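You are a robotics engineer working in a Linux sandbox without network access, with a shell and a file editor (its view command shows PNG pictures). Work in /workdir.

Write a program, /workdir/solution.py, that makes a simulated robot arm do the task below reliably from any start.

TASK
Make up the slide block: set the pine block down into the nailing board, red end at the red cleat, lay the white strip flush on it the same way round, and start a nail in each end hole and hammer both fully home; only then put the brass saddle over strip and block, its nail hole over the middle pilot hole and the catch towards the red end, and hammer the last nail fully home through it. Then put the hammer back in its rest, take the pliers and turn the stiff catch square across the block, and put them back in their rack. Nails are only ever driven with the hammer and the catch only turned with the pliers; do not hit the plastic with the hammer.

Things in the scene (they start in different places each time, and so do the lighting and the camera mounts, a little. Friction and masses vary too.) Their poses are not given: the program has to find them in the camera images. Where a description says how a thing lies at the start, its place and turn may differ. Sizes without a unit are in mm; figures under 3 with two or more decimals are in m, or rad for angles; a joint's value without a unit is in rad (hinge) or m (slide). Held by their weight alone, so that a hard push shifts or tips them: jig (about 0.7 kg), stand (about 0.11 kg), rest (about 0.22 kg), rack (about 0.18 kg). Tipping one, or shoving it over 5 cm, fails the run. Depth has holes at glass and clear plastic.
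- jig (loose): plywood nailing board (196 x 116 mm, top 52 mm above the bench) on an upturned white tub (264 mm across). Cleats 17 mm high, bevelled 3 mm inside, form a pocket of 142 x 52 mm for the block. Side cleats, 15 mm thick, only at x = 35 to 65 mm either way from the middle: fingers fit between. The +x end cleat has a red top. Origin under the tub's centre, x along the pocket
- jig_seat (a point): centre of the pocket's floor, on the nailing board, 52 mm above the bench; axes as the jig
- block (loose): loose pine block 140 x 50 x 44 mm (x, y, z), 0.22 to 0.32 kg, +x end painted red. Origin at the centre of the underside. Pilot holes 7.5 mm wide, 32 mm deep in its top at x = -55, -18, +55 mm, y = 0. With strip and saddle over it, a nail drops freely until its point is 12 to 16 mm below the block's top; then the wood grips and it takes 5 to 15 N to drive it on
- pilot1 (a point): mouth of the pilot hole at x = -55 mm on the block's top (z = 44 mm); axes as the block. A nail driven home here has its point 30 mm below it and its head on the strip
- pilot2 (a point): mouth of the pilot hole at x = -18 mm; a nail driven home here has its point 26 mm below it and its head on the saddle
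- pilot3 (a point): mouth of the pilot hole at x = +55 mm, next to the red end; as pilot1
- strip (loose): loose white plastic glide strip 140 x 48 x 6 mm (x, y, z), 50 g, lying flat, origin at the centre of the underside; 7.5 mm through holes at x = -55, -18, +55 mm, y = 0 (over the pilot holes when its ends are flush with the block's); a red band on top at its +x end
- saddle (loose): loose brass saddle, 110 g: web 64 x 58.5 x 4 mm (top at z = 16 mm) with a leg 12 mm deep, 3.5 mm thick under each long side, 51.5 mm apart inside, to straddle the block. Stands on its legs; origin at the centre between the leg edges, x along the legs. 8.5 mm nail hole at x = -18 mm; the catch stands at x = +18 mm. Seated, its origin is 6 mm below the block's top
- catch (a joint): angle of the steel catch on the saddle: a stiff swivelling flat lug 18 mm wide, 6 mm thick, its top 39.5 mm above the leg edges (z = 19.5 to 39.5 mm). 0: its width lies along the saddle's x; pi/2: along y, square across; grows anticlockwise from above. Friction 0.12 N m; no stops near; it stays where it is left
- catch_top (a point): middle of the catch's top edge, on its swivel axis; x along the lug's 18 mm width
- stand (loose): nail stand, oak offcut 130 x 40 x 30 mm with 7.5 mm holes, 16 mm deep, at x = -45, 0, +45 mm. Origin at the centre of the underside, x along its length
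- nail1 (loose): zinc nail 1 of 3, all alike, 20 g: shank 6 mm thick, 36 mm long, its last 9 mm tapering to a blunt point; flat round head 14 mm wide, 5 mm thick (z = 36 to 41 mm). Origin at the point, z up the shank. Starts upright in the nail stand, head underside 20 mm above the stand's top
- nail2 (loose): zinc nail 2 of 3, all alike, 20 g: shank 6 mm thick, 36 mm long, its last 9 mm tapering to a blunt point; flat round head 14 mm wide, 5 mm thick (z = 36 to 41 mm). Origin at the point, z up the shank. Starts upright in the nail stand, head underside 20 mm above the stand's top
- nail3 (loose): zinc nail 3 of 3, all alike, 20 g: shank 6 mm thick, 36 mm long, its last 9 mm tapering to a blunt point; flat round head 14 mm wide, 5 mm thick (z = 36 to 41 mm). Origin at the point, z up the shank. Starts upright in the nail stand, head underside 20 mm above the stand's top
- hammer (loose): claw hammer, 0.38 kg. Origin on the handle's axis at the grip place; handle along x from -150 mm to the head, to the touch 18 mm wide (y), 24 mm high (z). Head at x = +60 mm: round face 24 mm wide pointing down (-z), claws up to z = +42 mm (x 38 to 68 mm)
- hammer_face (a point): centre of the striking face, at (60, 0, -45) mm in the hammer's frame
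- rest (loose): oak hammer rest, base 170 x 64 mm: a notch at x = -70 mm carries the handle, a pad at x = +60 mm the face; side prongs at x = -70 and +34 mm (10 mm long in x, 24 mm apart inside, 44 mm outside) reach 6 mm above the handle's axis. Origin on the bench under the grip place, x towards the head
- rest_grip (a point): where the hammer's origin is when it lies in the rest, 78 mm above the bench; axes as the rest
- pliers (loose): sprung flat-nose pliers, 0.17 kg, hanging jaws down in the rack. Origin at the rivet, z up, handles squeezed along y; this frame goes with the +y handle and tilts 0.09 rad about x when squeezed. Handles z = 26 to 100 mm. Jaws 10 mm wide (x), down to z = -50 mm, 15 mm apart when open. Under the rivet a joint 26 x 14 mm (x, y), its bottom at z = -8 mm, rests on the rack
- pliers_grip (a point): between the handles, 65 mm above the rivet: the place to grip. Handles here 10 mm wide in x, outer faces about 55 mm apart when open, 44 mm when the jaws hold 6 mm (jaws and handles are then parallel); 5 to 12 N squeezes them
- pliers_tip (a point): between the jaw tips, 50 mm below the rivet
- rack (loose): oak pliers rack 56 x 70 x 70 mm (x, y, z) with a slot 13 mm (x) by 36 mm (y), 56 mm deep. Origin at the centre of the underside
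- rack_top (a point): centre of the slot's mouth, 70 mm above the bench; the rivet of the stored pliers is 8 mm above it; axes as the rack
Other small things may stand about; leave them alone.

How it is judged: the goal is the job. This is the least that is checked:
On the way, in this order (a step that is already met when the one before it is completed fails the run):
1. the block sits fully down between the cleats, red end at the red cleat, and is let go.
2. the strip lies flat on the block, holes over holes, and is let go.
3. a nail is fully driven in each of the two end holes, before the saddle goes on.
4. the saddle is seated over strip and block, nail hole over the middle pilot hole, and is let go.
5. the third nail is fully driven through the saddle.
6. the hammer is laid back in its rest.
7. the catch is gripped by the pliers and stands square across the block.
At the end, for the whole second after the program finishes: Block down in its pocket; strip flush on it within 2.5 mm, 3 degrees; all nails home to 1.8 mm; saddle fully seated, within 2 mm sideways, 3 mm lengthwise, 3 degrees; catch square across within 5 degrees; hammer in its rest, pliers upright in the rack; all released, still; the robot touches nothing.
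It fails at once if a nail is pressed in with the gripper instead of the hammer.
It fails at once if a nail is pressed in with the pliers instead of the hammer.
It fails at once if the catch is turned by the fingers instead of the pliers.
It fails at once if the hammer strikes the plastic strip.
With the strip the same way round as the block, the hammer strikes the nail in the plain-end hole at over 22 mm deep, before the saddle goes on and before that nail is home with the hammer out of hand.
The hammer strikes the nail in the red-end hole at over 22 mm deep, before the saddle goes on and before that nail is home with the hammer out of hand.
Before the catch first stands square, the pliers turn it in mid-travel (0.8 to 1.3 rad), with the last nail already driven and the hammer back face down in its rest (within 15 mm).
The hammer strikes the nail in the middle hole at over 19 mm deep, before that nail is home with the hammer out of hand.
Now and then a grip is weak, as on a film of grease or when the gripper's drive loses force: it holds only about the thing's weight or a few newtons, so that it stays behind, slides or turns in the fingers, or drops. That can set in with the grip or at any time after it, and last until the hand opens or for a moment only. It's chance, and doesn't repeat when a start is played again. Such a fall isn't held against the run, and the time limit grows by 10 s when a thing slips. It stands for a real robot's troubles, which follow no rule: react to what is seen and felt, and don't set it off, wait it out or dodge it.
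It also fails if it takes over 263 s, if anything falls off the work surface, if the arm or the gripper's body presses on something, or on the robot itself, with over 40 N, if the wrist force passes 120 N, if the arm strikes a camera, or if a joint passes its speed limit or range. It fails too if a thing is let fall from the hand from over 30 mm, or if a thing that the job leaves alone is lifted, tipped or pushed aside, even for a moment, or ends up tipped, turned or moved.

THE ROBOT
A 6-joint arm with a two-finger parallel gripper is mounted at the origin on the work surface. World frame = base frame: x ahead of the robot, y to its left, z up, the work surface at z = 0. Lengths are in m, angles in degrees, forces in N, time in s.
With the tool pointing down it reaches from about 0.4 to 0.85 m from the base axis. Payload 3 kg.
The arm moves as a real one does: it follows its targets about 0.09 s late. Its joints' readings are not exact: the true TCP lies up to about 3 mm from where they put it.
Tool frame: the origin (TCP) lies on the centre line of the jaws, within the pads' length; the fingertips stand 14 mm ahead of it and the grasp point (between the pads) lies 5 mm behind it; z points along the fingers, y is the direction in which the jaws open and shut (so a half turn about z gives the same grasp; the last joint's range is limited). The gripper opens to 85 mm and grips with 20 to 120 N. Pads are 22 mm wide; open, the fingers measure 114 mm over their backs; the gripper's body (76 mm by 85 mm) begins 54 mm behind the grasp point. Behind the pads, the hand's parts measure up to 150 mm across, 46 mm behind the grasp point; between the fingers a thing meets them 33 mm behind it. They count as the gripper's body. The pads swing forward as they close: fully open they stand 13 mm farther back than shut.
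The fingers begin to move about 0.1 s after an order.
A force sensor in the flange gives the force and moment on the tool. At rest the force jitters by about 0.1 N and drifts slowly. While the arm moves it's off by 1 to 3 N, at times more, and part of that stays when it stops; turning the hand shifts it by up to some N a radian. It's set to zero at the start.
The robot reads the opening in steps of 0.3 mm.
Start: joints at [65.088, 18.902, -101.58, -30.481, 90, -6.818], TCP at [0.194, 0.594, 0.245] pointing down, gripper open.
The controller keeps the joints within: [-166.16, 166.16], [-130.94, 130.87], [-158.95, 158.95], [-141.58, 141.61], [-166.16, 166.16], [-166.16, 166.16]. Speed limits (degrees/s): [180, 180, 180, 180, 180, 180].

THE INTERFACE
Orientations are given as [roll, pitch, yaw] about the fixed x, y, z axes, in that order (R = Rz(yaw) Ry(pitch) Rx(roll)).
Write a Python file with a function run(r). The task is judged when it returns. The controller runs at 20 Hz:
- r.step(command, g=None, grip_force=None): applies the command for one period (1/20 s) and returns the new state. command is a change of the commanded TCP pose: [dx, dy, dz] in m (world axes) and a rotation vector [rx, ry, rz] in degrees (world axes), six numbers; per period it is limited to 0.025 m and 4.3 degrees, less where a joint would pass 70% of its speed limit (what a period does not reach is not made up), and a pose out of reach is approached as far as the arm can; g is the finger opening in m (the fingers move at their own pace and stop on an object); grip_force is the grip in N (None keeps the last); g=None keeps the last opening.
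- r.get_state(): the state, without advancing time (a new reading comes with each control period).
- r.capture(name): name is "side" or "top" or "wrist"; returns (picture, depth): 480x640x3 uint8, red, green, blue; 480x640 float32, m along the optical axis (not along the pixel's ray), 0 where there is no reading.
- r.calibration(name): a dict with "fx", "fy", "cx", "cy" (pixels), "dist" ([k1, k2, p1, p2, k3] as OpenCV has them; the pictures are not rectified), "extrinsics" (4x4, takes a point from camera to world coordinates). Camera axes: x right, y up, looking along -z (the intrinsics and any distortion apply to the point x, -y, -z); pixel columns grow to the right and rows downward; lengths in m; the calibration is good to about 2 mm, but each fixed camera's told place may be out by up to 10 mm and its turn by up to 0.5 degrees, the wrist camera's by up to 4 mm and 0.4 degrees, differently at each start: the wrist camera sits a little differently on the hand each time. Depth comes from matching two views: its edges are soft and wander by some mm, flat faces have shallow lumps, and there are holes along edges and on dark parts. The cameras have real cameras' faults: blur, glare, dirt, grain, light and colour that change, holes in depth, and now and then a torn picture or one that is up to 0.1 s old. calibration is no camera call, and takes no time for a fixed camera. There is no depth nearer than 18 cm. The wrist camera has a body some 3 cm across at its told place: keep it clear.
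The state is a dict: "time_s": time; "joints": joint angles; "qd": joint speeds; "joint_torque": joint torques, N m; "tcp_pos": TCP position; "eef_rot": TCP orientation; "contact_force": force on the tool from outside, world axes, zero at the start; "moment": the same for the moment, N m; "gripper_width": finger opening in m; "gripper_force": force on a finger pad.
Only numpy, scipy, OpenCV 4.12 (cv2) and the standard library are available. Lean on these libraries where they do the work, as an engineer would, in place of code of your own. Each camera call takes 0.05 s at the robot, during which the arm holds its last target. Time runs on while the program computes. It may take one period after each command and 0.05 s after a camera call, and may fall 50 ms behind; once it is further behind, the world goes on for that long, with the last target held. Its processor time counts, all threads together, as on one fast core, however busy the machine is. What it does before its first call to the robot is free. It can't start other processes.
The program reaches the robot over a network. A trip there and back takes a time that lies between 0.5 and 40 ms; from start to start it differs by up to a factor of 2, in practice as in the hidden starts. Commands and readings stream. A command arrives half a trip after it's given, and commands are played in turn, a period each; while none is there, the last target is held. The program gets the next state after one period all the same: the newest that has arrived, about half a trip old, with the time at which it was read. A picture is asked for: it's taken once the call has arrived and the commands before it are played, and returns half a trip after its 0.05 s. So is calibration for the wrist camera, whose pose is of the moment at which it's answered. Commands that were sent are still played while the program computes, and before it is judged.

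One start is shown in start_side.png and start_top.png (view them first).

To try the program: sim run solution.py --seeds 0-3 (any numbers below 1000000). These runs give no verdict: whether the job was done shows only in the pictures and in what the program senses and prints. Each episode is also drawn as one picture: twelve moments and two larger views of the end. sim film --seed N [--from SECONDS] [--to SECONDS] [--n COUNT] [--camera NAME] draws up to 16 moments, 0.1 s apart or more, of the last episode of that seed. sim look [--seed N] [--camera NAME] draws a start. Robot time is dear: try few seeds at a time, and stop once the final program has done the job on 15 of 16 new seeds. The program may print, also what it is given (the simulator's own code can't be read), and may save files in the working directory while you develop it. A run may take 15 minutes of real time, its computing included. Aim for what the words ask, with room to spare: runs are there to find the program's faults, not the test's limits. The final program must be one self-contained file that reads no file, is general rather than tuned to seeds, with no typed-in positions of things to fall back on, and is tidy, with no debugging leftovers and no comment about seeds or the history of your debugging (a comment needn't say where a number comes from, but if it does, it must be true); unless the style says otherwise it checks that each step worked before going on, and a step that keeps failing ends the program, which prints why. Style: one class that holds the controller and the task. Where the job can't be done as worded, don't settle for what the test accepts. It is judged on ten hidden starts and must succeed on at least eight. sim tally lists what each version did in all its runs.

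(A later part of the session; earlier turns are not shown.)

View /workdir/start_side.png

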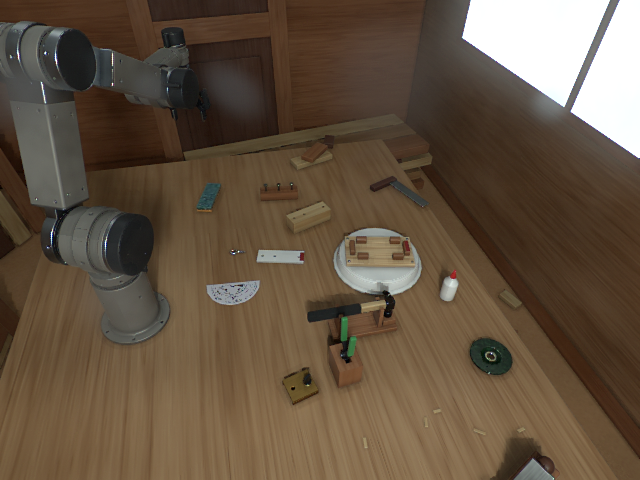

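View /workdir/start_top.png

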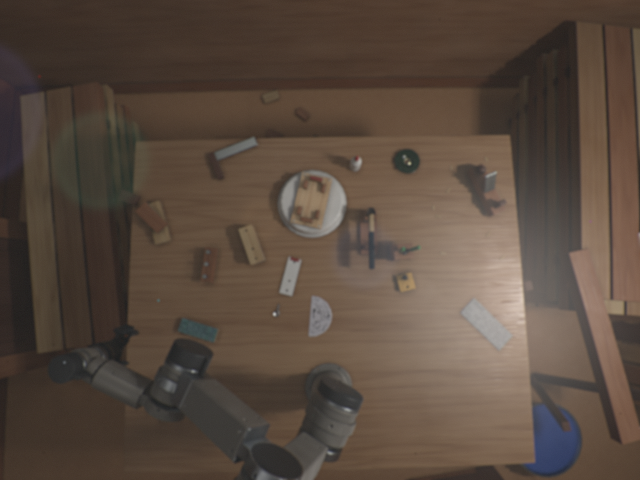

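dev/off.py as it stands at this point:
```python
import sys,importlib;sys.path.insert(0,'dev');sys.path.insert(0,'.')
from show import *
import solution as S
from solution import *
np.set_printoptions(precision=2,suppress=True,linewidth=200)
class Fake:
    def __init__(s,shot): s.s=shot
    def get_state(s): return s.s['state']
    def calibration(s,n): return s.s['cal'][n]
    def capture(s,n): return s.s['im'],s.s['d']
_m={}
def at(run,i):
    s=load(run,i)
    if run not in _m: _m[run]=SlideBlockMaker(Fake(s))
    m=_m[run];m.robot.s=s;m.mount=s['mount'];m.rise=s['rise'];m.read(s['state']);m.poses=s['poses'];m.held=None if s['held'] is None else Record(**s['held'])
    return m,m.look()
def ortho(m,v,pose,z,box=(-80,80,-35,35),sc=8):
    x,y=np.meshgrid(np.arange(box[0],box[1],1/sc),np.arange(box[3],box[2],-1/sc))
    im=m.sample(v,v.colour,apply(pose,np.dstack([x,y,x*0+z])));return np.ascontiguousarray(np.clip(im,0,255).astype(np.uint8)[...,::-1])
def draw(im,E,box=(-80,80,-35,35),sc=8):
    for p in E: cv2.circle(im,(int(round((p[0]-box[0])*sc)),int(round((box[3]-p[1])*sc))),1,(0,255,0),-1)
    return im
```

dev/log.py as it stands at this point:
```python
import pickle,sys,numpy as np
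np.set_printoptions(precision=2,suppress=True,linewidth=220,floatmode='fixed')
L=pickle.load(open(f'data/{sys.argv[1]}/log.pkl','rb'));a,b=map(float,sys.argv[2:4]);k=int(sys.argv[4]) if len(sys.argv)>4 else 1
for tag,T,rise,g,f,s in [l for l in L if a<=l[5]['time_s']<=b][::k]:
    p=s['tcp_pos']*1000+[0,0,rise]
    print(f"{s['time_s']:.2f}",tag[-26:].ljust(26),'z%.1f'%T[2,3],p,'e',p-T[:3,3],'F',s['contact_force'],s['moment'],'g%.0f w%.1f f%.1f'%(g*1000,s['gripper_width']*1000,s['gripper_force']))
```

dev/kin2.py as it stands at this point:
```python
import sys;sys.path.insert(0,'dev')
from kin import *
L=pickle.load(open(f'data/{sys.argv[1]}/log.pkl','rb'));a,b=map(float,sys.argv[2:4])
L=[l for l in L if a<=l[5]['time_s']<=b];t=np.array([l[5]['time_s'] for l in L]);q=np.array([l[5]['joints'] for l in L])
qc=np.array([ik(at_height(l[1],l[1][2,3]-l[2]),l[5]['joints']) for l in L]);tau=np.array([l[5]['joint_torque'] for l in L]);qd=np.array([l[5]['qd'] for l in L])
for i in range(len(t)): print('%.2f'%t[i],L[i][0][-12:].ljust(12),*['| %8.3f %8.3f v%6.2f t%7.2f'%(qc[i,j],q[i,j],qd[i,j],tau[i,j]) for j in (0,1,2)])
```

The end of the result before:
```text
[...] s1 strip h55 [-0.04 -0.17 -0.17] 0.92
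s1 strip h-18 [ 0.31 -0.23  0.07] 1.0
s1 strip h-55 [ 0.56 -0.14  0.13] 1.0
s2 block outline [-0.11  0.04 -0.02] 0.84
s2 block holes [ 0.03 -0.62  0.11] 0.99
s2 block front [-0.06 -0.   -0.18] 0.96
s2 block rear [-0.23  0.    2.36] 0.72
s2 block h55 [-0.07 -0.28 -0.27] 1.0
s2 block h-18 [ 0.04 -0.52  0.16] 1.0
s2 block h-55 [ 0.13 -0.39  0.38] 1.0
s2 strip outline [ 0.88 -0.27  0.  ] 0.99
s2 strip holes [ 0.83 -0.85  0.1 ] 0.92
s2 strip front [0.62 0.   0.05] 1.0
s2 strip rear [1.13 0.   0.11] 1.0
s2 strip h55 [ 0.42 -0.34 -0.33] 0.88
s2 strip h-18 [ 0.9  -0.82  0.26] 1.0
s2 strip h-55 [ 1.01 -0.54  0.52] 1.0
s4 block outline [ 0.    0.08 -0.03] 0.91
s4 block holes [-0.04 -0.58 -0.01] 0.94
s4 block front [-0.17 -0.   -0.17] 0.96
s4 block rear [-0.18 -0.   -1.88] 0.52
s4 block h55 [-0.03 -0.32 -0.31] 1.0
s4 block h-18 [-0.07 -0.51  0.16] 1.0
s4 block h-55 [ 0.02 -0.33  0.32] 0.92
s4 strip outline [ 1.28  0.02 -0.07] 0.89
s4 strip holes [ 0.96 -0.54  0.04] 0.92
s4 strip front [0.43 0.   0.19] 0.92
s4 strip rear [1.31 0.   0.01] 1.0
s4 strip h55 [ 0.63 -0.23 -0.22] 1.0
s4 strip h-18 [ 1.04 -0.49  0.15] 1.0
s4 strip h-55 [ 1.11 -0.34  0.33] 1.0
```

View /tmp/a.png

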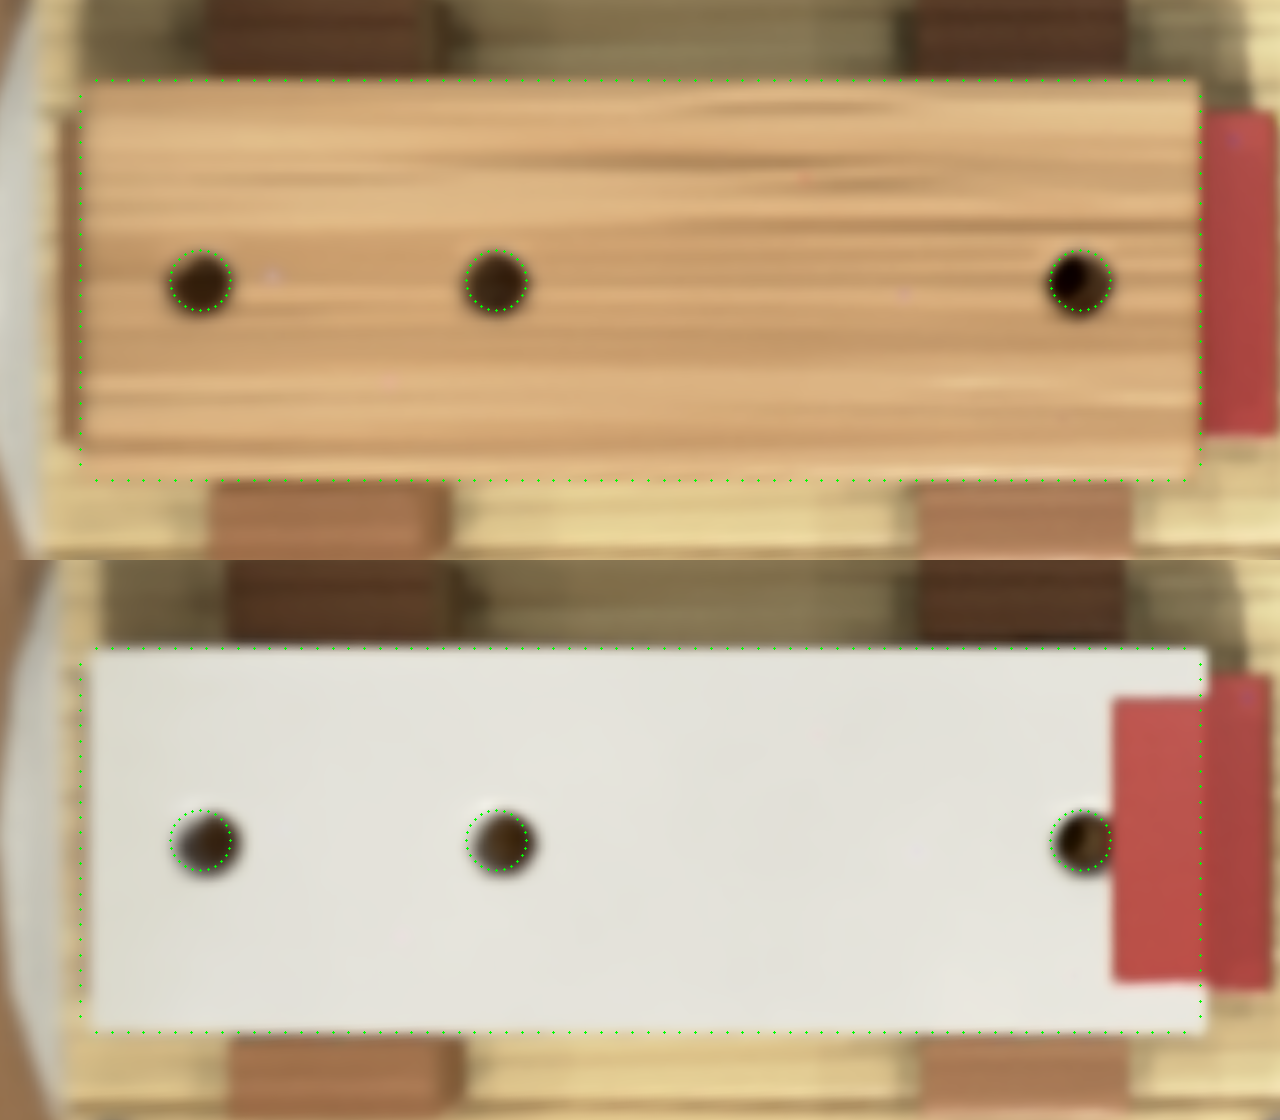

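```bash
cd /workdir; python3 - <<'E'
import sys;sys.path.insert(0,'dev')
from off import *
o=[]
for run,i in (('s4',25),('s4',32),('s4',42),('s2',42)):
    m,v=at(run,i);ps=load(run,i+1)['poses'] if i!=42 or run!='s4' else m.poses
    im=load(run,i)['im'][...,::-1].copy();h=cv2.applyColorMap(np.clip(v.height/125*255,0,255).astype(np.uint8),cv2.COLORMAP_TURBO);h[v.height<-50]=0
    for n,c in (('hammer',(255,255,255)),('rest',(255,0,255))):
        uv=cv2.projectPoints(apply(inv(v.camera)@ps[n],PARTS[n].edges[:,:3]),np.zeros(3),np.zeros(3),m.lens,m.distortion)[0][:,0].round().astype(int);h[uv[:,1],uv[:,0]]=c
    o.append(cv2.resize(np.vstack([im[40:420,220:440],h[40:420,220:440]]),None,fx=2,fy=2,interpolation=0))
cv2.imwrite('/tmp/a.png',np.hstack(o))
E
```

View /tmp/a.png

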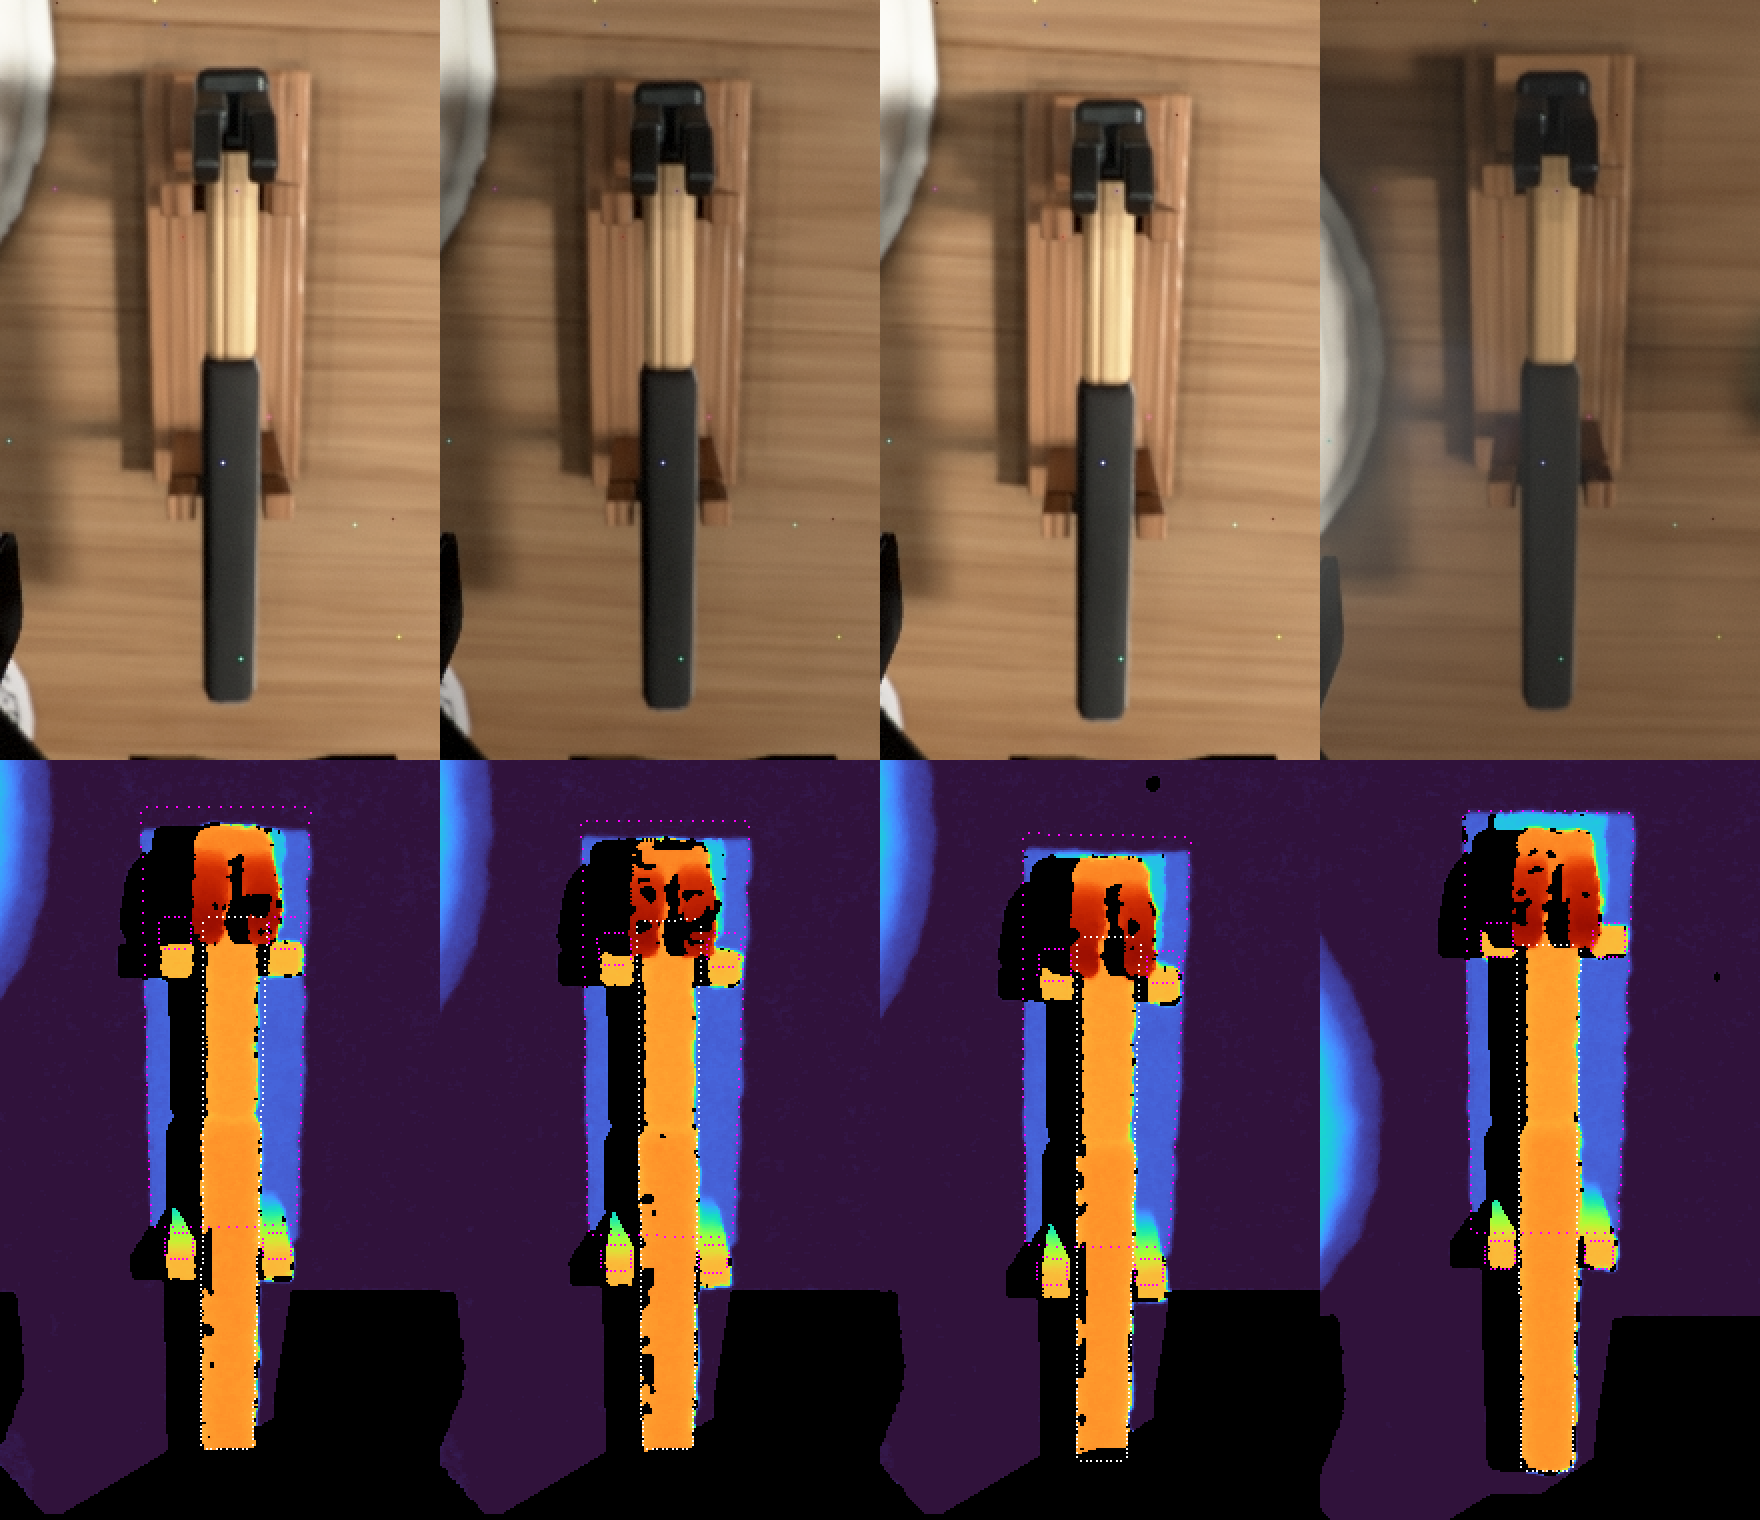

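```bash
cd /workdir; grep -E "^seed .:|depth .* colour" data/all.txt | cut -c1-110 | tail -28; cat > dev/cl.py <<'E'
import sys;sys.path.insert(0,'dev')
from off import *
def plot(P,C,box,ax,sc=5):
    lo=np.array(box[::2]);hi=np.array(box[1::2]);m=np.all((P>lo)&(P<hi),1);P=P[m];C=C[m];a,b=ax
    W,H=int((hi[a]-lo[a])*sc),int((hi[b]-lo[b])*sc);im=np.full((H,W,3),255,np.uint8)
    for x in range(int(np.ceil(lo[a]/10))*10,int(hi[a]),10):
        im[:,int((x-lo[a])*sc)]=200;cv2.putText(im,str(x),(int((x-lo[a])*sc),10),0,.35,(0,0,0))
    for y in range(int(np.ceil(lo[b]/10))*10,int(hi[b]),10):
        im[H-1-int((y-lo[b])*sc)]=200;cv2.putText(im,str(y),(0,H-1-int((y-lo[b])*sc)),0,.35,(0,0,0))
    i=np.clip(H-1-((P[:,b]-lo[b])*sc).astype(int),0,H-2);j=np.clip(((P[:,a]-lo[a])*sc).astype(int),0,W-2)
    for di,dj in((1,1),(0,1),(1,0),(0,0)): im[i+di,j+dj]=C[:,::-1]
    return im
def sheet(rows,f='/tmp/a.png'):
    R=[np.hstack([np.pad(i,((0,max(k.shape[0] for k in r)-i.shape[0]),(0,8),(0,0))) for i in r]) for r in rows]
    cv2.imwrite(f,np.vstack([np.pad(i,((0,8),(0,max(k.shape[1] for k in R)-i.shape[1]),(0,0))) for i in R]))
E
python3 - <<'E'
import sys;sys.path.insert(0,'dev')
from cl import *
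rows=[]
for run in('s1','s2'):
  r=[]
  for i in (51,52,55,56):
    m,v=at(run,i);ok=v.height>-50;P=apply(inv(v.hand@m.held.pose),v.points[ok]);C=v.colour[ok].astype(np.uint8)
    r+=[plot(P,C,(-22,22,-22,22,-58,25),(0,2)),plot(P,C,(-22,22,-22,22,-58,25),(1,2))]
  rows.append(r)
sheet(rows)
E
```

View /tmp/a.png

```text
     139.4 s    saddle depth 0.98 colour 0.64 [-0.24 -0.1   0.    0.    0.    0.04]
     163.0 s    saddle depth 0.98 colour 0.64 [ 0.19  0.19  0.    0.    0.   -0.19]
seed 2: ran (158.7 s, 0.12 s of it while the program computed)
       9.0 s    strip depth 1.00 colour 0.88 [ 0.09 -0.18  0.    0.    0.    0.08]
      11.8 s    strip depth 0.98 colour 0.94 [-0.08  0.04  0.    0.    0.   -0.05]
      13.8 s    strip depth 0.99 colour 0.89 [-0.14 -0.16  0.    0.    0.    0.01]
      13.8 s    strip depth 0.99 colour 0.87 [-0.22 -0.22  0.    0.    0.    0.06]
      19.8 s    block depth 1.00 colour 0.89 [-0.05  0.06  0.    0.    0.   -0.09]
      29.8 s    block depth 1.00 colour 0.76 [-0.1   0.09  0.    0.    0.   -0.04]
      31.9 s    strip depth 1.00 colour 0.88 [-0.17 -0.21  0.    0.    0.   -0.02]
      39.4 s    strip depth 0.96 colour 0.88 [-0.04 -0.06  0.    0.    0.   -0.02]
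      89.3 s    saddle depth 0.99 colour 0.99 [ 0.28 -0.07  0.    0.    0.    0.02]
      99.5 s    saddle depth 0.97 colour 0.92 [-0.18  0.06  0.    0.    0.   -0.17]
     132.6 s    saddle depth 0.93 colour 0.84 [-0.15  0.07  0.    0.    0.    0.04]
     157.2 s    saddle depth 0.92 colour 0.84 [-0.01  0.11  0.    0.    0.   -0.09]
seed 3: ran (18.56 s)
seed 4: stopped at 115.85 s: the force at the wrist passed 120 N (115.85 s, 0.05 s of it while the program com
       9.2 s    strip depth 0.97 colour 0.88 [-0.25  0.06  0.    0.    0.    0.06]
      12.3 s    strip depth 1.00 colour 0.93 [-0.17 -0.03  0.    0.    0.    0.07]
      14.3 s    strip depth 1.00 colour 0.92 [-0.18 -0.24  0.    0.    0.    0.  ]
      14.3 s    strip depth 1.00 colour 0.90 [-0.28 -0.2   0.    0.    0.   -0.  ]
      19.8 s    block depth 1.00 colour 0.82 [-0.05  0.08  0.    0.    0.   -0.02]
      28.8 s    block depth 0.99 colour 0.85 [-0.05  0.02  0.    0.    0.    0.04]
      30.3 s    strip depth 1.00 colour 0.90 [-0.42 -0.24  0.    0.    0.    0.08]
      38.4 s    strip depth 0.99 colour 0.83 [ 0.06 -0.01  0.    0.    0.   -0.04]
      90.8 s    saddle depth 1.00 colour 0.79 [ 0.08  0.24  0.    0.    0.   -0.36]
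     100.7 s    saddle depth 0.94 colour 0.88 [-0.2   0.03  0.    0.    0.   -0.32]
seed 5: ran (18.69 s)
```

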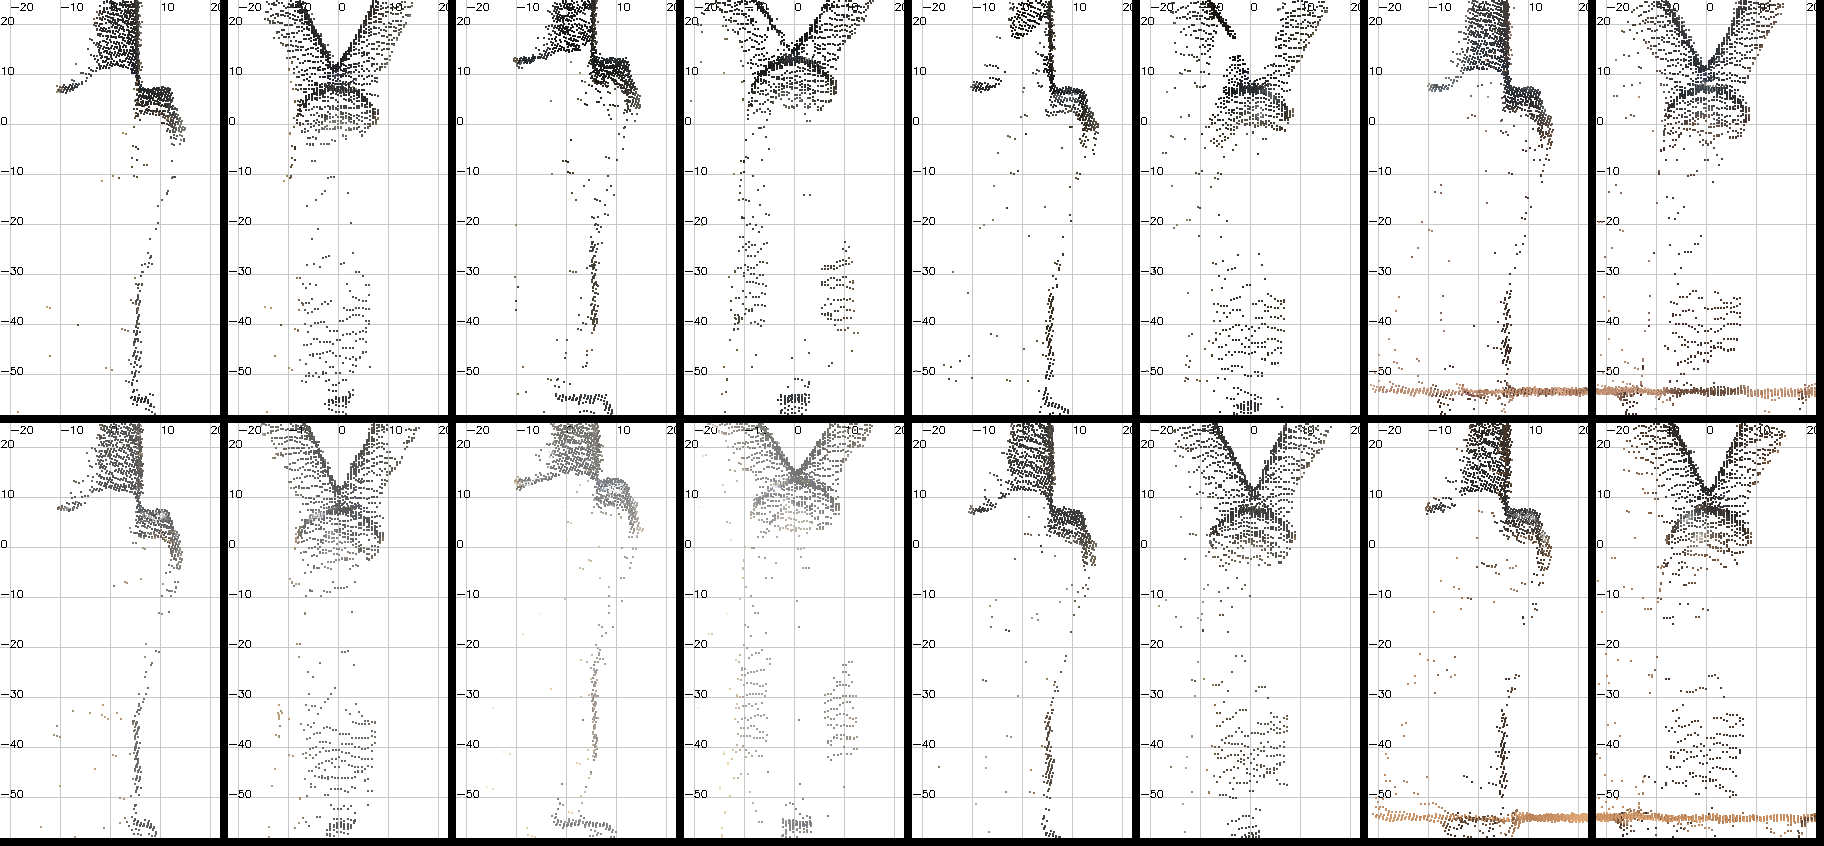

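```bash
cd /workdir; python3 - <<'E'
import sys;sys.path.insert(0,'dev')
from cl import *
o=[]
for run in('s1','s2','s4'):
    i0=[i for i in range(20) if load(run,i)['tag'].startswith('place_block')]
    jig=load(run,i0[1])['poses']['jig']
    for i in (i0[0],i0[-1]):
        m,v=at(run,i)
        for lab,E in (('all',PARTS['jig'].edges),('board',rectangle(196,116,52)),('cleats',np.vstack(CLEATS))):
            f,sh=m.fit(v,jig,E);c,sc=m.fit(v,f,E,(2,1.5),True);print(run,i,lab,difference(np.eye(4),inv(jig)@f)[[0,1,5]],round(sh,2),difference(np.eye(4),inv(jig)@c)[[0,1,5]],round(sc,2))
        if i==i0[0] and run!='s2':
            b=(-105,105,-62,62);o.append(draw(ortho(m,v,jig,69,b,6),np.vstack(CLEATS),b,6))
cv2.imwrite('/tmp/a.png',np.vstack(o))
E
python3 dev/log.py s4 26.3 27.3 | cut -c1-175
```

View /tmp/a.png

```text
s1 8 all [-0.02  0.01 -0.  ] 0.9 [-0.06  0.08  0.11] 0.61
s1 8 board [0.19 0.01 0.01] 0.84 [-0.15  0.01 -0.  ] 0.78
s1 8 cleats [-0.01  0.03 -0.06] 0.93 [0.09 0.02 0.  ] 0.61
s1 12 all [-0.03  0.04  0.01] 0.6 [-0.1  0.1  0.1] 0.51
s1 12 board [-0.06 -0.02  0.07] 0.92 [-0.03  0.03  0.05] 0.84
s1 12 cleats [-0.08  0.08 -0.1 ] 0.44 [-0.17  0.06 -0.  ] 0.44
s2 8 all [-0.   -0.01 -0.01] 0.87 [-0.27  0.01  0.03] 0.69
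s2 8 board [-0.05 -0.02  0.01] 0.83 [-0.06  0.04  0.09] 0.8
s2 8 cleats [-0.02  0.01 -0.02] 0.89 [-0.38 -0.08  0.04] 0.66
s2 12 all [ 0.08  0.03 -0.09] 0.58 [-0.13  0.08  0.04] 0.53
s2 12 board [ 0.04 -0.   -0.04] 0.88 [ 0.04 -0.02  0.15] 0.82
s2 12 cleats [ 0.08  0.06 -0.17] 0.43 [-0.18  0.23 -0.06] 0.42
s4 8 all [ 0.01  0.01 -0.  ] 0.9 [-0.04  0.04  0.  ] 0.69
s4 8 board [-0.05  0.    0.01] 0.84 [-0.07 -0.02  0.02] 0.83
s4 8 cleats [ 0.01  0.03 -0.02] 0.92 [-0.11  0.25  0.09] 0.66
s4 12 all [0.79 0.14 0.03] 0.63 [0.86 0.13 0.12] 0.48
s4 12 board [0.87 0.14 0.08] 0.93 [ 0.96 -0.03  0.05] 0.82
s4 12 cleats [0.77 0.1  0.04] 0.47 [0.72 0.41 0.16] 0.36
26.32 place_block/put/lower      z100.8 [573.50  99.16 102.02] e [-0.23 -0.16  1.25] F [ 1.17  6.32 -2.87] [ 0.18 -0.05 -0.06] g0 w49.0 f52.0
26.37 place_block/put/lower      z100.2 [573.23  99.14 101.05] e [-0.50 -0.18  0.87] F [ 0.76  6.49 -3.18] [ 0.19 -0.05 -0.06] g0 w49.0 f52.0
26.42 place_block/put/lower      z99.6 [573.37  99.15 100.52] e [-0.36 -0.17  0.95] F [ 0.83  5.96 -2.98] [ 0.18 -0.03 -0.05] g0 w49.0 f52.0
26.47 place_block/put/lower      z99.0 [573.71  99.16 100.27] e [-0.02 -0.16  1.30] F [ 0.75  6.32 -2.81] [ 0.19 -0.04 -0.07] g0 w49.0 f52.0
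26.52 place_block/put/lower      z98.4 [573.94  99.17  99.88] e [ 0.21 -0.15  1.51] F [ 0.35  5.98 -2.99] [ 0.19 -0.04 -0.06] g0 w49.0 f52.0
26.57 place_block/put/lower      z97.8 [574.12  99.17  99.43] e [ 0.39 -0.16  1.66] F [ 0.80  6.01 -2.61] [ 0.18 -0.04 -0.06] g0 w49.0 f52.0
26.62 place_block/put/lower      z97.2 [574.29  99.16  99.00] e [ 0.56 -0.16  1.83] F [ 0.65  6.28 -2.24] [ 0.18 -0.03 -0.06] g0 w49.0 f52.0
26.67 place_block/put/lower      z96.6 [574.44  99.19  98.54] e [ 0.71 -0.13  1.97] F [ 0.80  6.30 -2.88] [ 0.18 -0.01 -0.07] g0 w49.0 f52.0
26.72 place_block/put/lower      z96.0 [574.60  99.19  98.08] e [ 0.87 -0.13  2.11] F [ 0.72  6.10 -2.23] [ 0.18 -0.02 -0.08] g0 w49.0 f52.0
26.77 place_block/put/lower      z95.4 [574.72  99.22  97.57] e [ 0.99 -0.10  2.19] F [ 1.11  6.32 -2.74] [ 0.19 -0.03 -0.06] g0 w49.0 f52.0
26.82 place_block/put/lower      z95.2 [574.85  99.20  97.09] e [ 1.12 -0.12  1.86] F [ 0.78  6.31 -2.63] [ 0.19 -0.04 -0.05] g0 w49.0 f52.0
26.87 place_block/put/lower      z93.7 [574.98  99.21  96.63] e [ 1.25 -0.11  2.90] F [-0.12  6.73 -1.73] [ 0.18  0.09 -0.08] g0 w49.0 f52.1
26.92 place_block/put/lower      z92.2 [575.10  99.23  96.35] e [ 1.37 -0.09  4.12] F [-5.67  6.99  2.94] [ 0.16  0.94 -0.17] g0 w49.0 f52.6
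26.97 place_block/put/lower      z96.3 [575.39  99.26  95.74] e [ 1.66 -0.06 -0.61] F [-7.36  6.76  7.88] [ 0.06  1.02 -0.18] g0 w49.0 f53.3
27.02 lace_block/release/fingers z96.3 [575.72  99.30  95.51] e [ 1.99 -0.02 -0.84] F [-7.82  5.25  8.49] [-0.22  1.18 -0.27] g61 w49.0 f53.4
27.07 lace_block/release/fingers z96.3 [575.91  99.32  96.58] e [2.18 0.00 0.24] F [ 0.77  6.61 -2.29] [ 0.15 -0.03 -0.06] g61 w49.0 f52.0
27.12 lace_block/release/fingers z96.3 [575.86  99.31  97.47] e [ 2.13 -0.01  1.13] F [ 1.38  6.55 -1.63] [ 0.21 -0.08 -0.08] g61 w49.6 f23.3
27.17 lace_block/release/fingers z96.3 [575.61  99.28  97.56] e [ 1.88 -0.04  1.22] F [1.42 6.49 0.41] [ 0.17 -0.04 -0.06] g61 w56.1 f0.0
27.22 lace_block/release/fingers z96.3 [575.53  99.29  97.57] e [ 1.80 -0.03  1.23] F [1.72 6.51 0.50] [ 0.19 -0.05 -0.05] g61 w60.7 f0.0
27.27 lace_block/release/fingers z96.3 [575.48  99.29  97.58] e [ 1.75 -0.03  1.23] F [1.75 6.51 0.60] [ 0.18 -0.03 -0.07] g61 w61.0 f0.0
```

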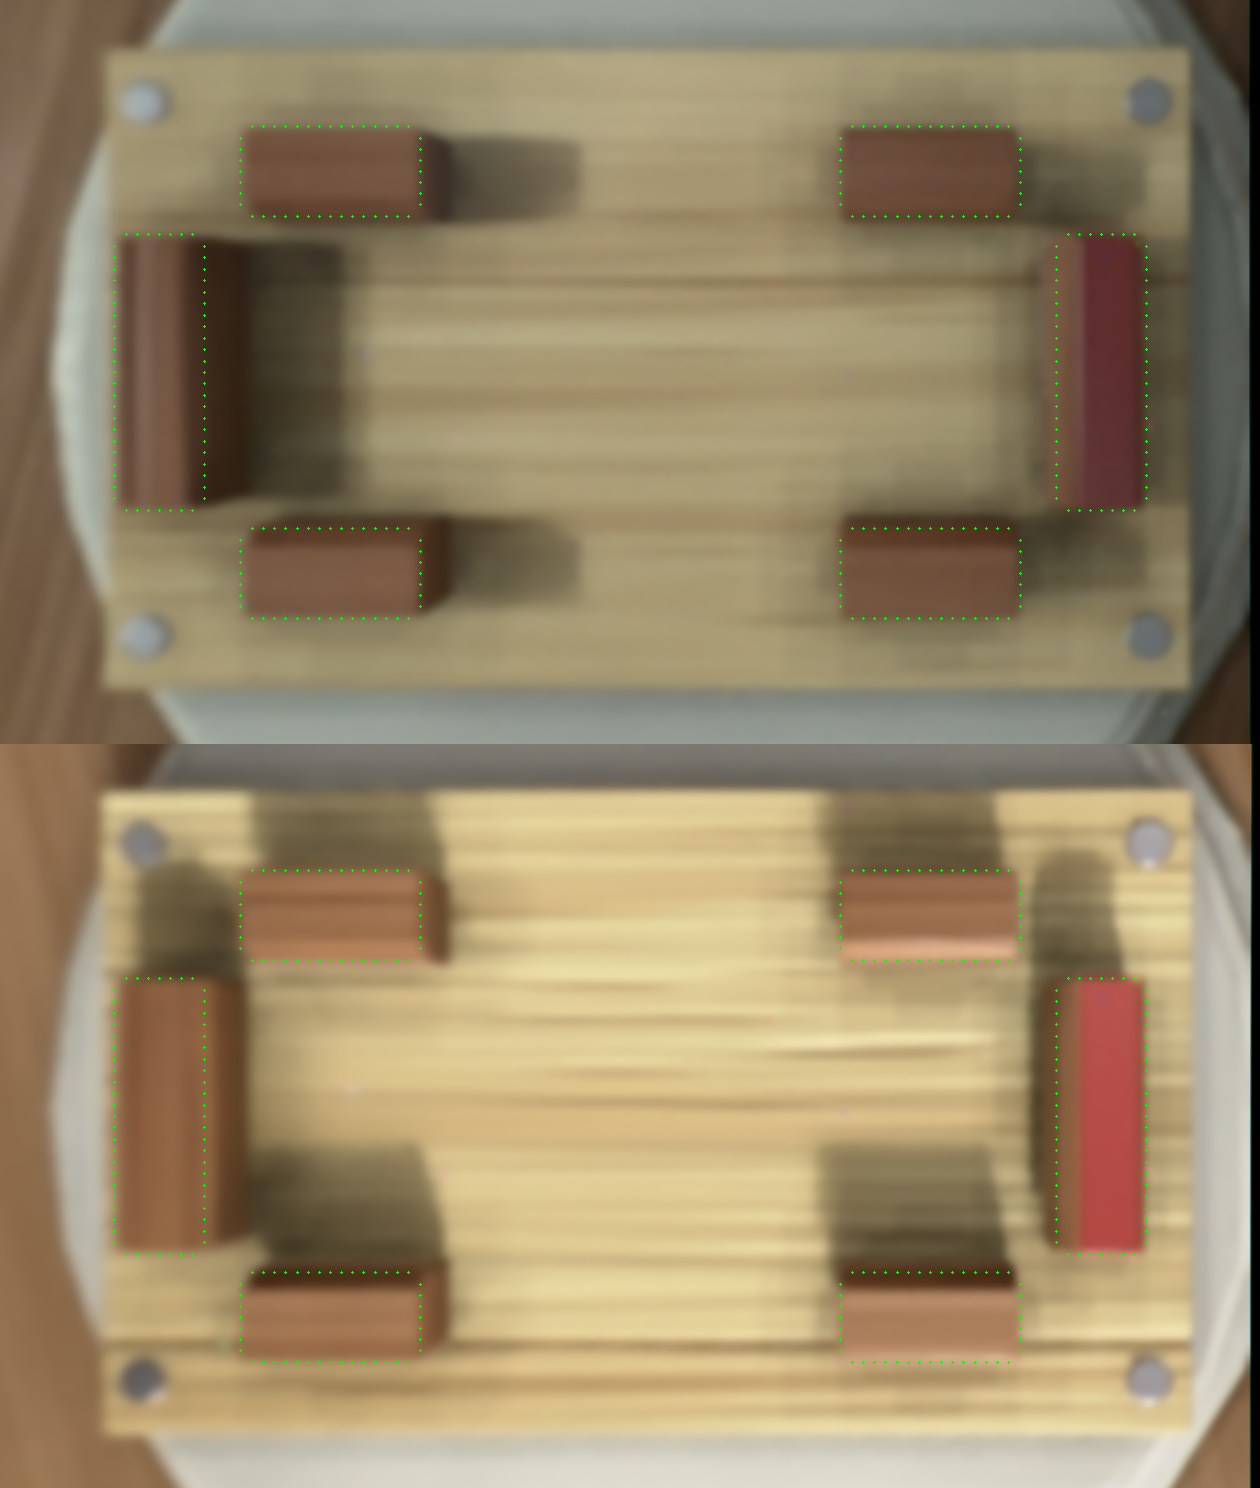

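```bash
cd /workdir; python3 dev/kin2.py s4 25.0 27.0; python3 dev/kin2.py s4 21.0 22.5
```

```text
25.02 rrive/settle |    2.501    2.486 v  0.01 t -12.72 |   30.554   30.530 v  0.51 t -12.39 | -118.579 -118.748 v  0.00 t  14.48
25.07 rrive/settle |    2.501    2.487 v  0.03 t -12.53 |   30.554   30.544 v  0.09 t -11.72 | -118.579 -118.746 v -0.00 t  15.93
25.12 rrive/settle |    2.501    2.487 v  0.01 t -12.33 |   30.554   30.546 v  0.02 t -11.53 | -118.579 -118.747 v -0.07 t  17.45
25.18 rrive/settle |    2.501    2.487 v  0.01 t -12.15 |   30.554   30.545 v  0.02 t -11.51 | -118.579 -118.749 v  0.04 t  19.02
25.23 rrive/settle |    2.501    2.485 v -0.04 t -11.97 |   30.554   30.548 v -0.04 t -11.50 | -118.579 -118.746 v -0.02 t  20.69
25.27 rrive/settle |    2.501    2.484 v -0.02 t -11.78 |   30.554   30.546 v -0.00 t -11.51 | -118.579 -118.744 v  0.01 t  22.35
25.32 rrive/settle |    2.501    2.487 v  0.01 t -11.60 |   30.554   30.547 v -0.01 t -11.53 | -118.579 -118.744 v  0.07 t  24.08
25.38 rrive/settle |    2.501    2.486 v  0.00 t -11.43 |   30.554   30.552 v  0.00 t -11.51 | -118.579 -118.745 v  0.03 t  25.86
25.43 rrive/settle |    2.501    2.486 v  0.01 t -11.24 |   30.554   30.550 v -0.03 t -11.55 | -118.579 -118.746 v -0.01 t  27.64
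25.48 rrive/settle |    2.501    2.486 v  0.04 t -11.07 |   30.554   30.555 v -0.02 t -11.51 | -118.579 -118.746 v -0.06 t  29.44
25.52 rrive/settle |    2.501    2.484 v  0.02 t -10.89 |   30.554   30.553 v  0.01 t -11.51 | -118.579 -118.747 v -0.03 t  31.28
25.57 rrive/settle |    2.501    2.488 v -0.01 t -10.71 |   30.554   30.551 v  0.01 t -11.53 | -118.579 -118.747 v  0.01 t  33.15
25.62 rrive/settle |    2.501    2.485 v -0.01 t -10.52 |   30.554   30.555 v  0.02 t -11.52 | -118.579 -118.746 v  0.04 t  34.98
25.68 rrive/settle |    2.501    2.489 v  0.01 t -10.36 |   30.554   30.554 v  0.07 t -11.54 | -118.579 -118.747 v -0.03 t  36.85
25.73 rrive/settle |    2.501    2.486 v  0.02 t -10.18 |   30.554   30.557 v  0.01 t -11.76 | -118.579 -118.697 v  1.27 t  32.70
25.77 rrive/settle |    2.501    2.486 v -0.02 t  -9.97 |   30.554   30.556 v  0.03 t -11.81 | -118.579 -118.650 v  0.61 t  32.69
25.82 rrive/settle |    2.501    2.488 v -0.05 t  -9.84 |   30.554   30.553 v  0.01 t -11.85 | -118.579 -118.633 v  0.28 t  32.94
25.88 rrive/settle |    2.501    2.487 v  0.00 t  -9.65 |   30.554   30.555 v -0.02 t -11.89 | -118.579 -118.620 v  0.19 t  32.99
25.93 rrive/settle |    2.501    2.486 v -0.00 t  -9.44 |   30.554   30.557 v  0.03 t -11.93 | -118.579 -118.610 v  0.16 t  32.99
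26.07 ce_block/put |    2.501    2.488 v -0.05 t  -8.95 |   30.554   30.555 v -0.01 t -12.07 | -118.579 -118.598 v  0.10 t  33.02
26.12 ce_block/put |    2.501    2.488 v  0.02 t  -8.75 |   30.554   30.555 v -0.00 t -12.10 | -118.579 -118.595 v  0.07 t  33.02
26.17 ck/put/lower |    2.501    2.486 v -0.01 t  -8.55 |   30.647   30.556 v -0.01 t -12.17 | -118.594 -118.592 v  0.11 t  33.03
26.22 ck/put/lower |    2.501    2.488 v  0.00 t  -8.42 |   30.740   30.553 v  0.01 t  -6.54 | -118.608 -118.593 v -0.02 t  32.81
26.27 ck/put/lower |    2.501    2.485 v -0.01 t  -8.22 |   30.833   30.600 v  1.67 t -10.83 | -118.621 -118.590 v  0.16 t  32.11
26.32 ck/put/lower |    2.501    2.487 v  0.01 t  -8.05 |   30.926   30.687 v  1.86 t -10.96 | -118.635 -118.593 v -0.04 t  31.18
26.37 ck/put/lower |    2.501    2.486 v  0.01 t  -7.88 |   31.020   30.786 v  1.90 t -11.17 | -118.648 -118.590 v -0.01 t  30.14
26.42 ck/put/lower |    2.501    2.486 v -0.01 t  -7.70 |   31.113   30.886 v  1.90 t -11.45 | -118.661 -118.590 v -0.02 t  28.96
26.47 ck/put/lower |    2.501    2.486 v -0.04 t  -7.49 |   31.207   30.978 v  1.92 t -11.12 | -118.674 -118.592 v  0.02 t  27.61
26.52 ck/put/lower |    2.501    2.485 v -0.00 t  -7.34 |   31.300   31.071 v  1.86 t -11.25 | -118.687 -118.591 v -0.07 t  26.17
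26.57 ck/put/lower |    2.501    2.483 v -0.00 t  -7.15 |   31.394   31.166 v  1.82 t -11.33 | -118.699 -118.590 v -0.00 t  24.53
26.62 ck/put/lower |    2.501    2.482 v -0.00 t  -6.99 |   31.488   31.258 v  1.84 t -11.34 | -118.711 -118.590 v -0.01 t  22.78
26.67 ck/put/lower |    2.501    2.484 v  0.02 t  -6.81 |   31.582   31.351 v  1.85 t -11.36 | -118.724 -118.591 v -0.04 t  20.89
26.72 ck/put/lower |    2.501    2.484 v  0.02 t  -6.60 |   31.676   31.445 v  1.87 t -11.39 | -118.735 -118.590 v  0.06 t  18.86
26.77 ck/put/lower |    2.501    2.486 v -0.03 t  -6.42 |   31.771   31.542 v  1.85 t -11.43 | -118.747 -118.590 v  0.00 t  16.73
26.82 ck/put/lower |    2.501    2.485 v  0.00 t  -6.25 |   31.793   31.635 v  1.85 t -11.47 | -118.750 -118.590 v -0.09 t  14.43
26.87 ck/put/lower |    2.501    2.485 v  0.06 t  -6.06 |   32.029   31.723 v  1.36 t -12.42 | -118.778 -118.589 v  0.01 t  12.24
26.92 ck/put/lower |    2.501    2.486 v  0.04 t  -5.89 |   32.266   31.785 v  1.90 t  -7.12 | -118.805 -118.589 v  0.04 t   9.57
26.97 ck/put/lower |    2.501    2.488 v  0.13 t  -5.80 |   31.618   31.925 v  3.38 t  -5.52 | -118.728 -118.590 v  0.03 t   7.08
21.02 rrive/settle |   32.583   32.705 v -0.89 t -15.41 |   39.315   39.305 v  0.01 t -10.56 | -127.813 -127.701 v -0.02 t  23.74
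21.07 rrive/settle |   32.583   32.668 v -0.71 t -15.41 |   39.315   39.307 v -0.02 t -11.09 | -127.813 -127.699 v  0.02 t  22.66
21.12 rrive/settle |   32.583   32.641 v -0.47 t -15.42 |   39.315   39.305 v -0.04 t -11.16 | -127.813 -127.699 v  0.03 t  21.56
21.18 rrive/settle |   32.583   32.618 v -0.36 t -15.44 |   39.315   39.309 v  0.02 t -11.11 | -127.813 -127.699 v  0.00 t  20.46
21.23 rrive/settle |   32.583   32.604 v -0.24 t -15.42 |   39.315   39.307 v  0.02 t -10.94 | -127.813 -127.698 v  0.00 t  19.27
21.27 rrive/settle |   32.583   32.595 v -0.13 t -15.43 |   39.315   39.306 v  0.05 t -10.78 | -127.813 -127.699 v -0.03 t  18.09
21.32 rrive/settle |   32.583   32.589 v -0.10 t -15.44 |   39.315   39.306 v -0.05 t -10.60 | -127.813 -127.700 v -0.02 t  16.89
21.38 rrive/settle |   32.583   32.582 v -0.05 t -15.45 |   39.315   39.304 v  0.00 t -10.45 | -127.813 -127.701 v -0.02 t  15.66
21.43 rrive/settle |   32.583   32.584 v -0.09 t -15.44 |   39.315   39.308 v  0.01 t -10.25 | -127.813 -127.701 v -0.02 t  14.40
21.48 rrive/settle |   32.583   32.580 v -0.04 t -15.48 |   39.315   39.306 v -0.02 t -10.09 | -127.813 -127.699 v -0.01 t  13.12
21.52 rrive/settle |   32.583   32.582 v  0.03 t -15.45 |   39.315   39.307 v  0.04 t  -9.93 | -127.813 -127.704 v -0.02 t  11.88
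21.57 rrive/settle |   32.583   32.582 v  0.01 t -15.45 |   39.315   39.309 v -0.01 t  -9.75 | -127.813 -127.701 v -0.02 t  10.61
21.62 rrive/settle |   32.583   32.583 v  0.03 t -15.43 |   39.315   39.305 v -0.00 t  -9.59 | -127.813 -127.698 v  0.03 t   9.32
21.68 rrive/settle |   32.583   32.579 v -0.02 t -15.42 |   39.315   39.305 v  0.02 t  -9.41 | -127.813 -127.699 v  0.02 t   8.07
21.73 rrive/settle |   32.583   32.581 v -0.01 t -15.40 |   39.315   39.307 v -0.03 t  -9.23 | -127.813 -127.700 v -0.02 t   6.74
21.77 rrive/settle |   32.583   32.582 v -0.03 t -15.35 |   39.315   39.306 v -0.00 t  -9.04 | -127.813 -127.701 v  0.01 t   5.43
21.82 rrive/settle |   32.583   32.581 v  0.00 t -15.33 |   39.315   39.306 v  0.06 t  -8.87 | -127.813 -127.701 v  0.04 t   4.14
21.88 rrive/settle |   32.583   32.580 v -0.04 t -15.30 |   39.315   39.307 v -0.04 t  -8.70 | -127.813 -127.699 v  0.00 t   2.83
21.93 rrive/settle |   32.583   32.581 v -0.04 t -15.27 |   39.315   39.308 v -0.00 t  -8.53 | -127.813 -127.698 v  0.00 t   1.51
21.98 rrive/settle |   32.583   32.580 v  0.01 t -15.24 |   39.315   39.305 v -0.01 t  -8.40 | -127.813 -127.701 v -0.01 t   0.21
22.02 rrive/settle |   32.583   32.582 v -0.03 t -15.21 |   39.315   39.305 v -0.02 t  -8.16 | -127.813 -127.700 v -0.03 t  -1.09
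22.07 rrive/settle |   32.583   32.579 v -0.01 t -15.19 |   39.315   39.306 v  0.00 t  -8.02 | -127.813 -127.699 v  0.01 t  -2.42
22.12 /grasp/lower |   32.583   32.580 v  0.02 t -15.16 |   39.559   39.308 v  0.03 t  -7.84 | -127.791 -127.702 v  0.01 t  -3.74
22.18 /grasp/lower |   32.583   32.581 v  0.02 t -15.12 |   39.803   39.327 v  1.82 t  -4.46 | -127.768 -127.699 v -0.33 t  -4.50
22.23 /grasp/lower |   32.583   32.581 v -0.03 t -15.08 |   40.048   39.478 v  3.92 t  -7.58 | -127.744 -127.700 v -0.03 t  -4.55
22.27 /grasp/lower |   32.583   32.578 v  0.04 t -15.06 |   40.097   39.698 v  4.68 t  -8.36 | -127.739 -127.702 v  0.02 t  -4.30
22.32 _block/grasp |   32.583   32.579 v  0.02 t -15.05 |   40.097   39.923 v  3.72 t -11.77 | -127.739 -127.697 v  0.03 t  -4.26
22.38 _block/grasp |   32.583   32.582 v  0.02 t -15.00 |   40.097   40.057 v  1.60 t -11.87 | -127.739 -127.701 v -0.01 t  -4.66
22.43 _block/grasp |   32.583   32.580 v -0.04 t -14.96 |   40.097   40.101 v  0.36 t -10.85 | -127.739 -127.698 v  0.02 t  -5.15
22.48 _block/grasp |   32.583   32.580 v -0.02 t -14.93 |   40.097   40.109 v  0.03 t -10.32 | -127.739 -127.700 v -0.02 t  -5.66
```

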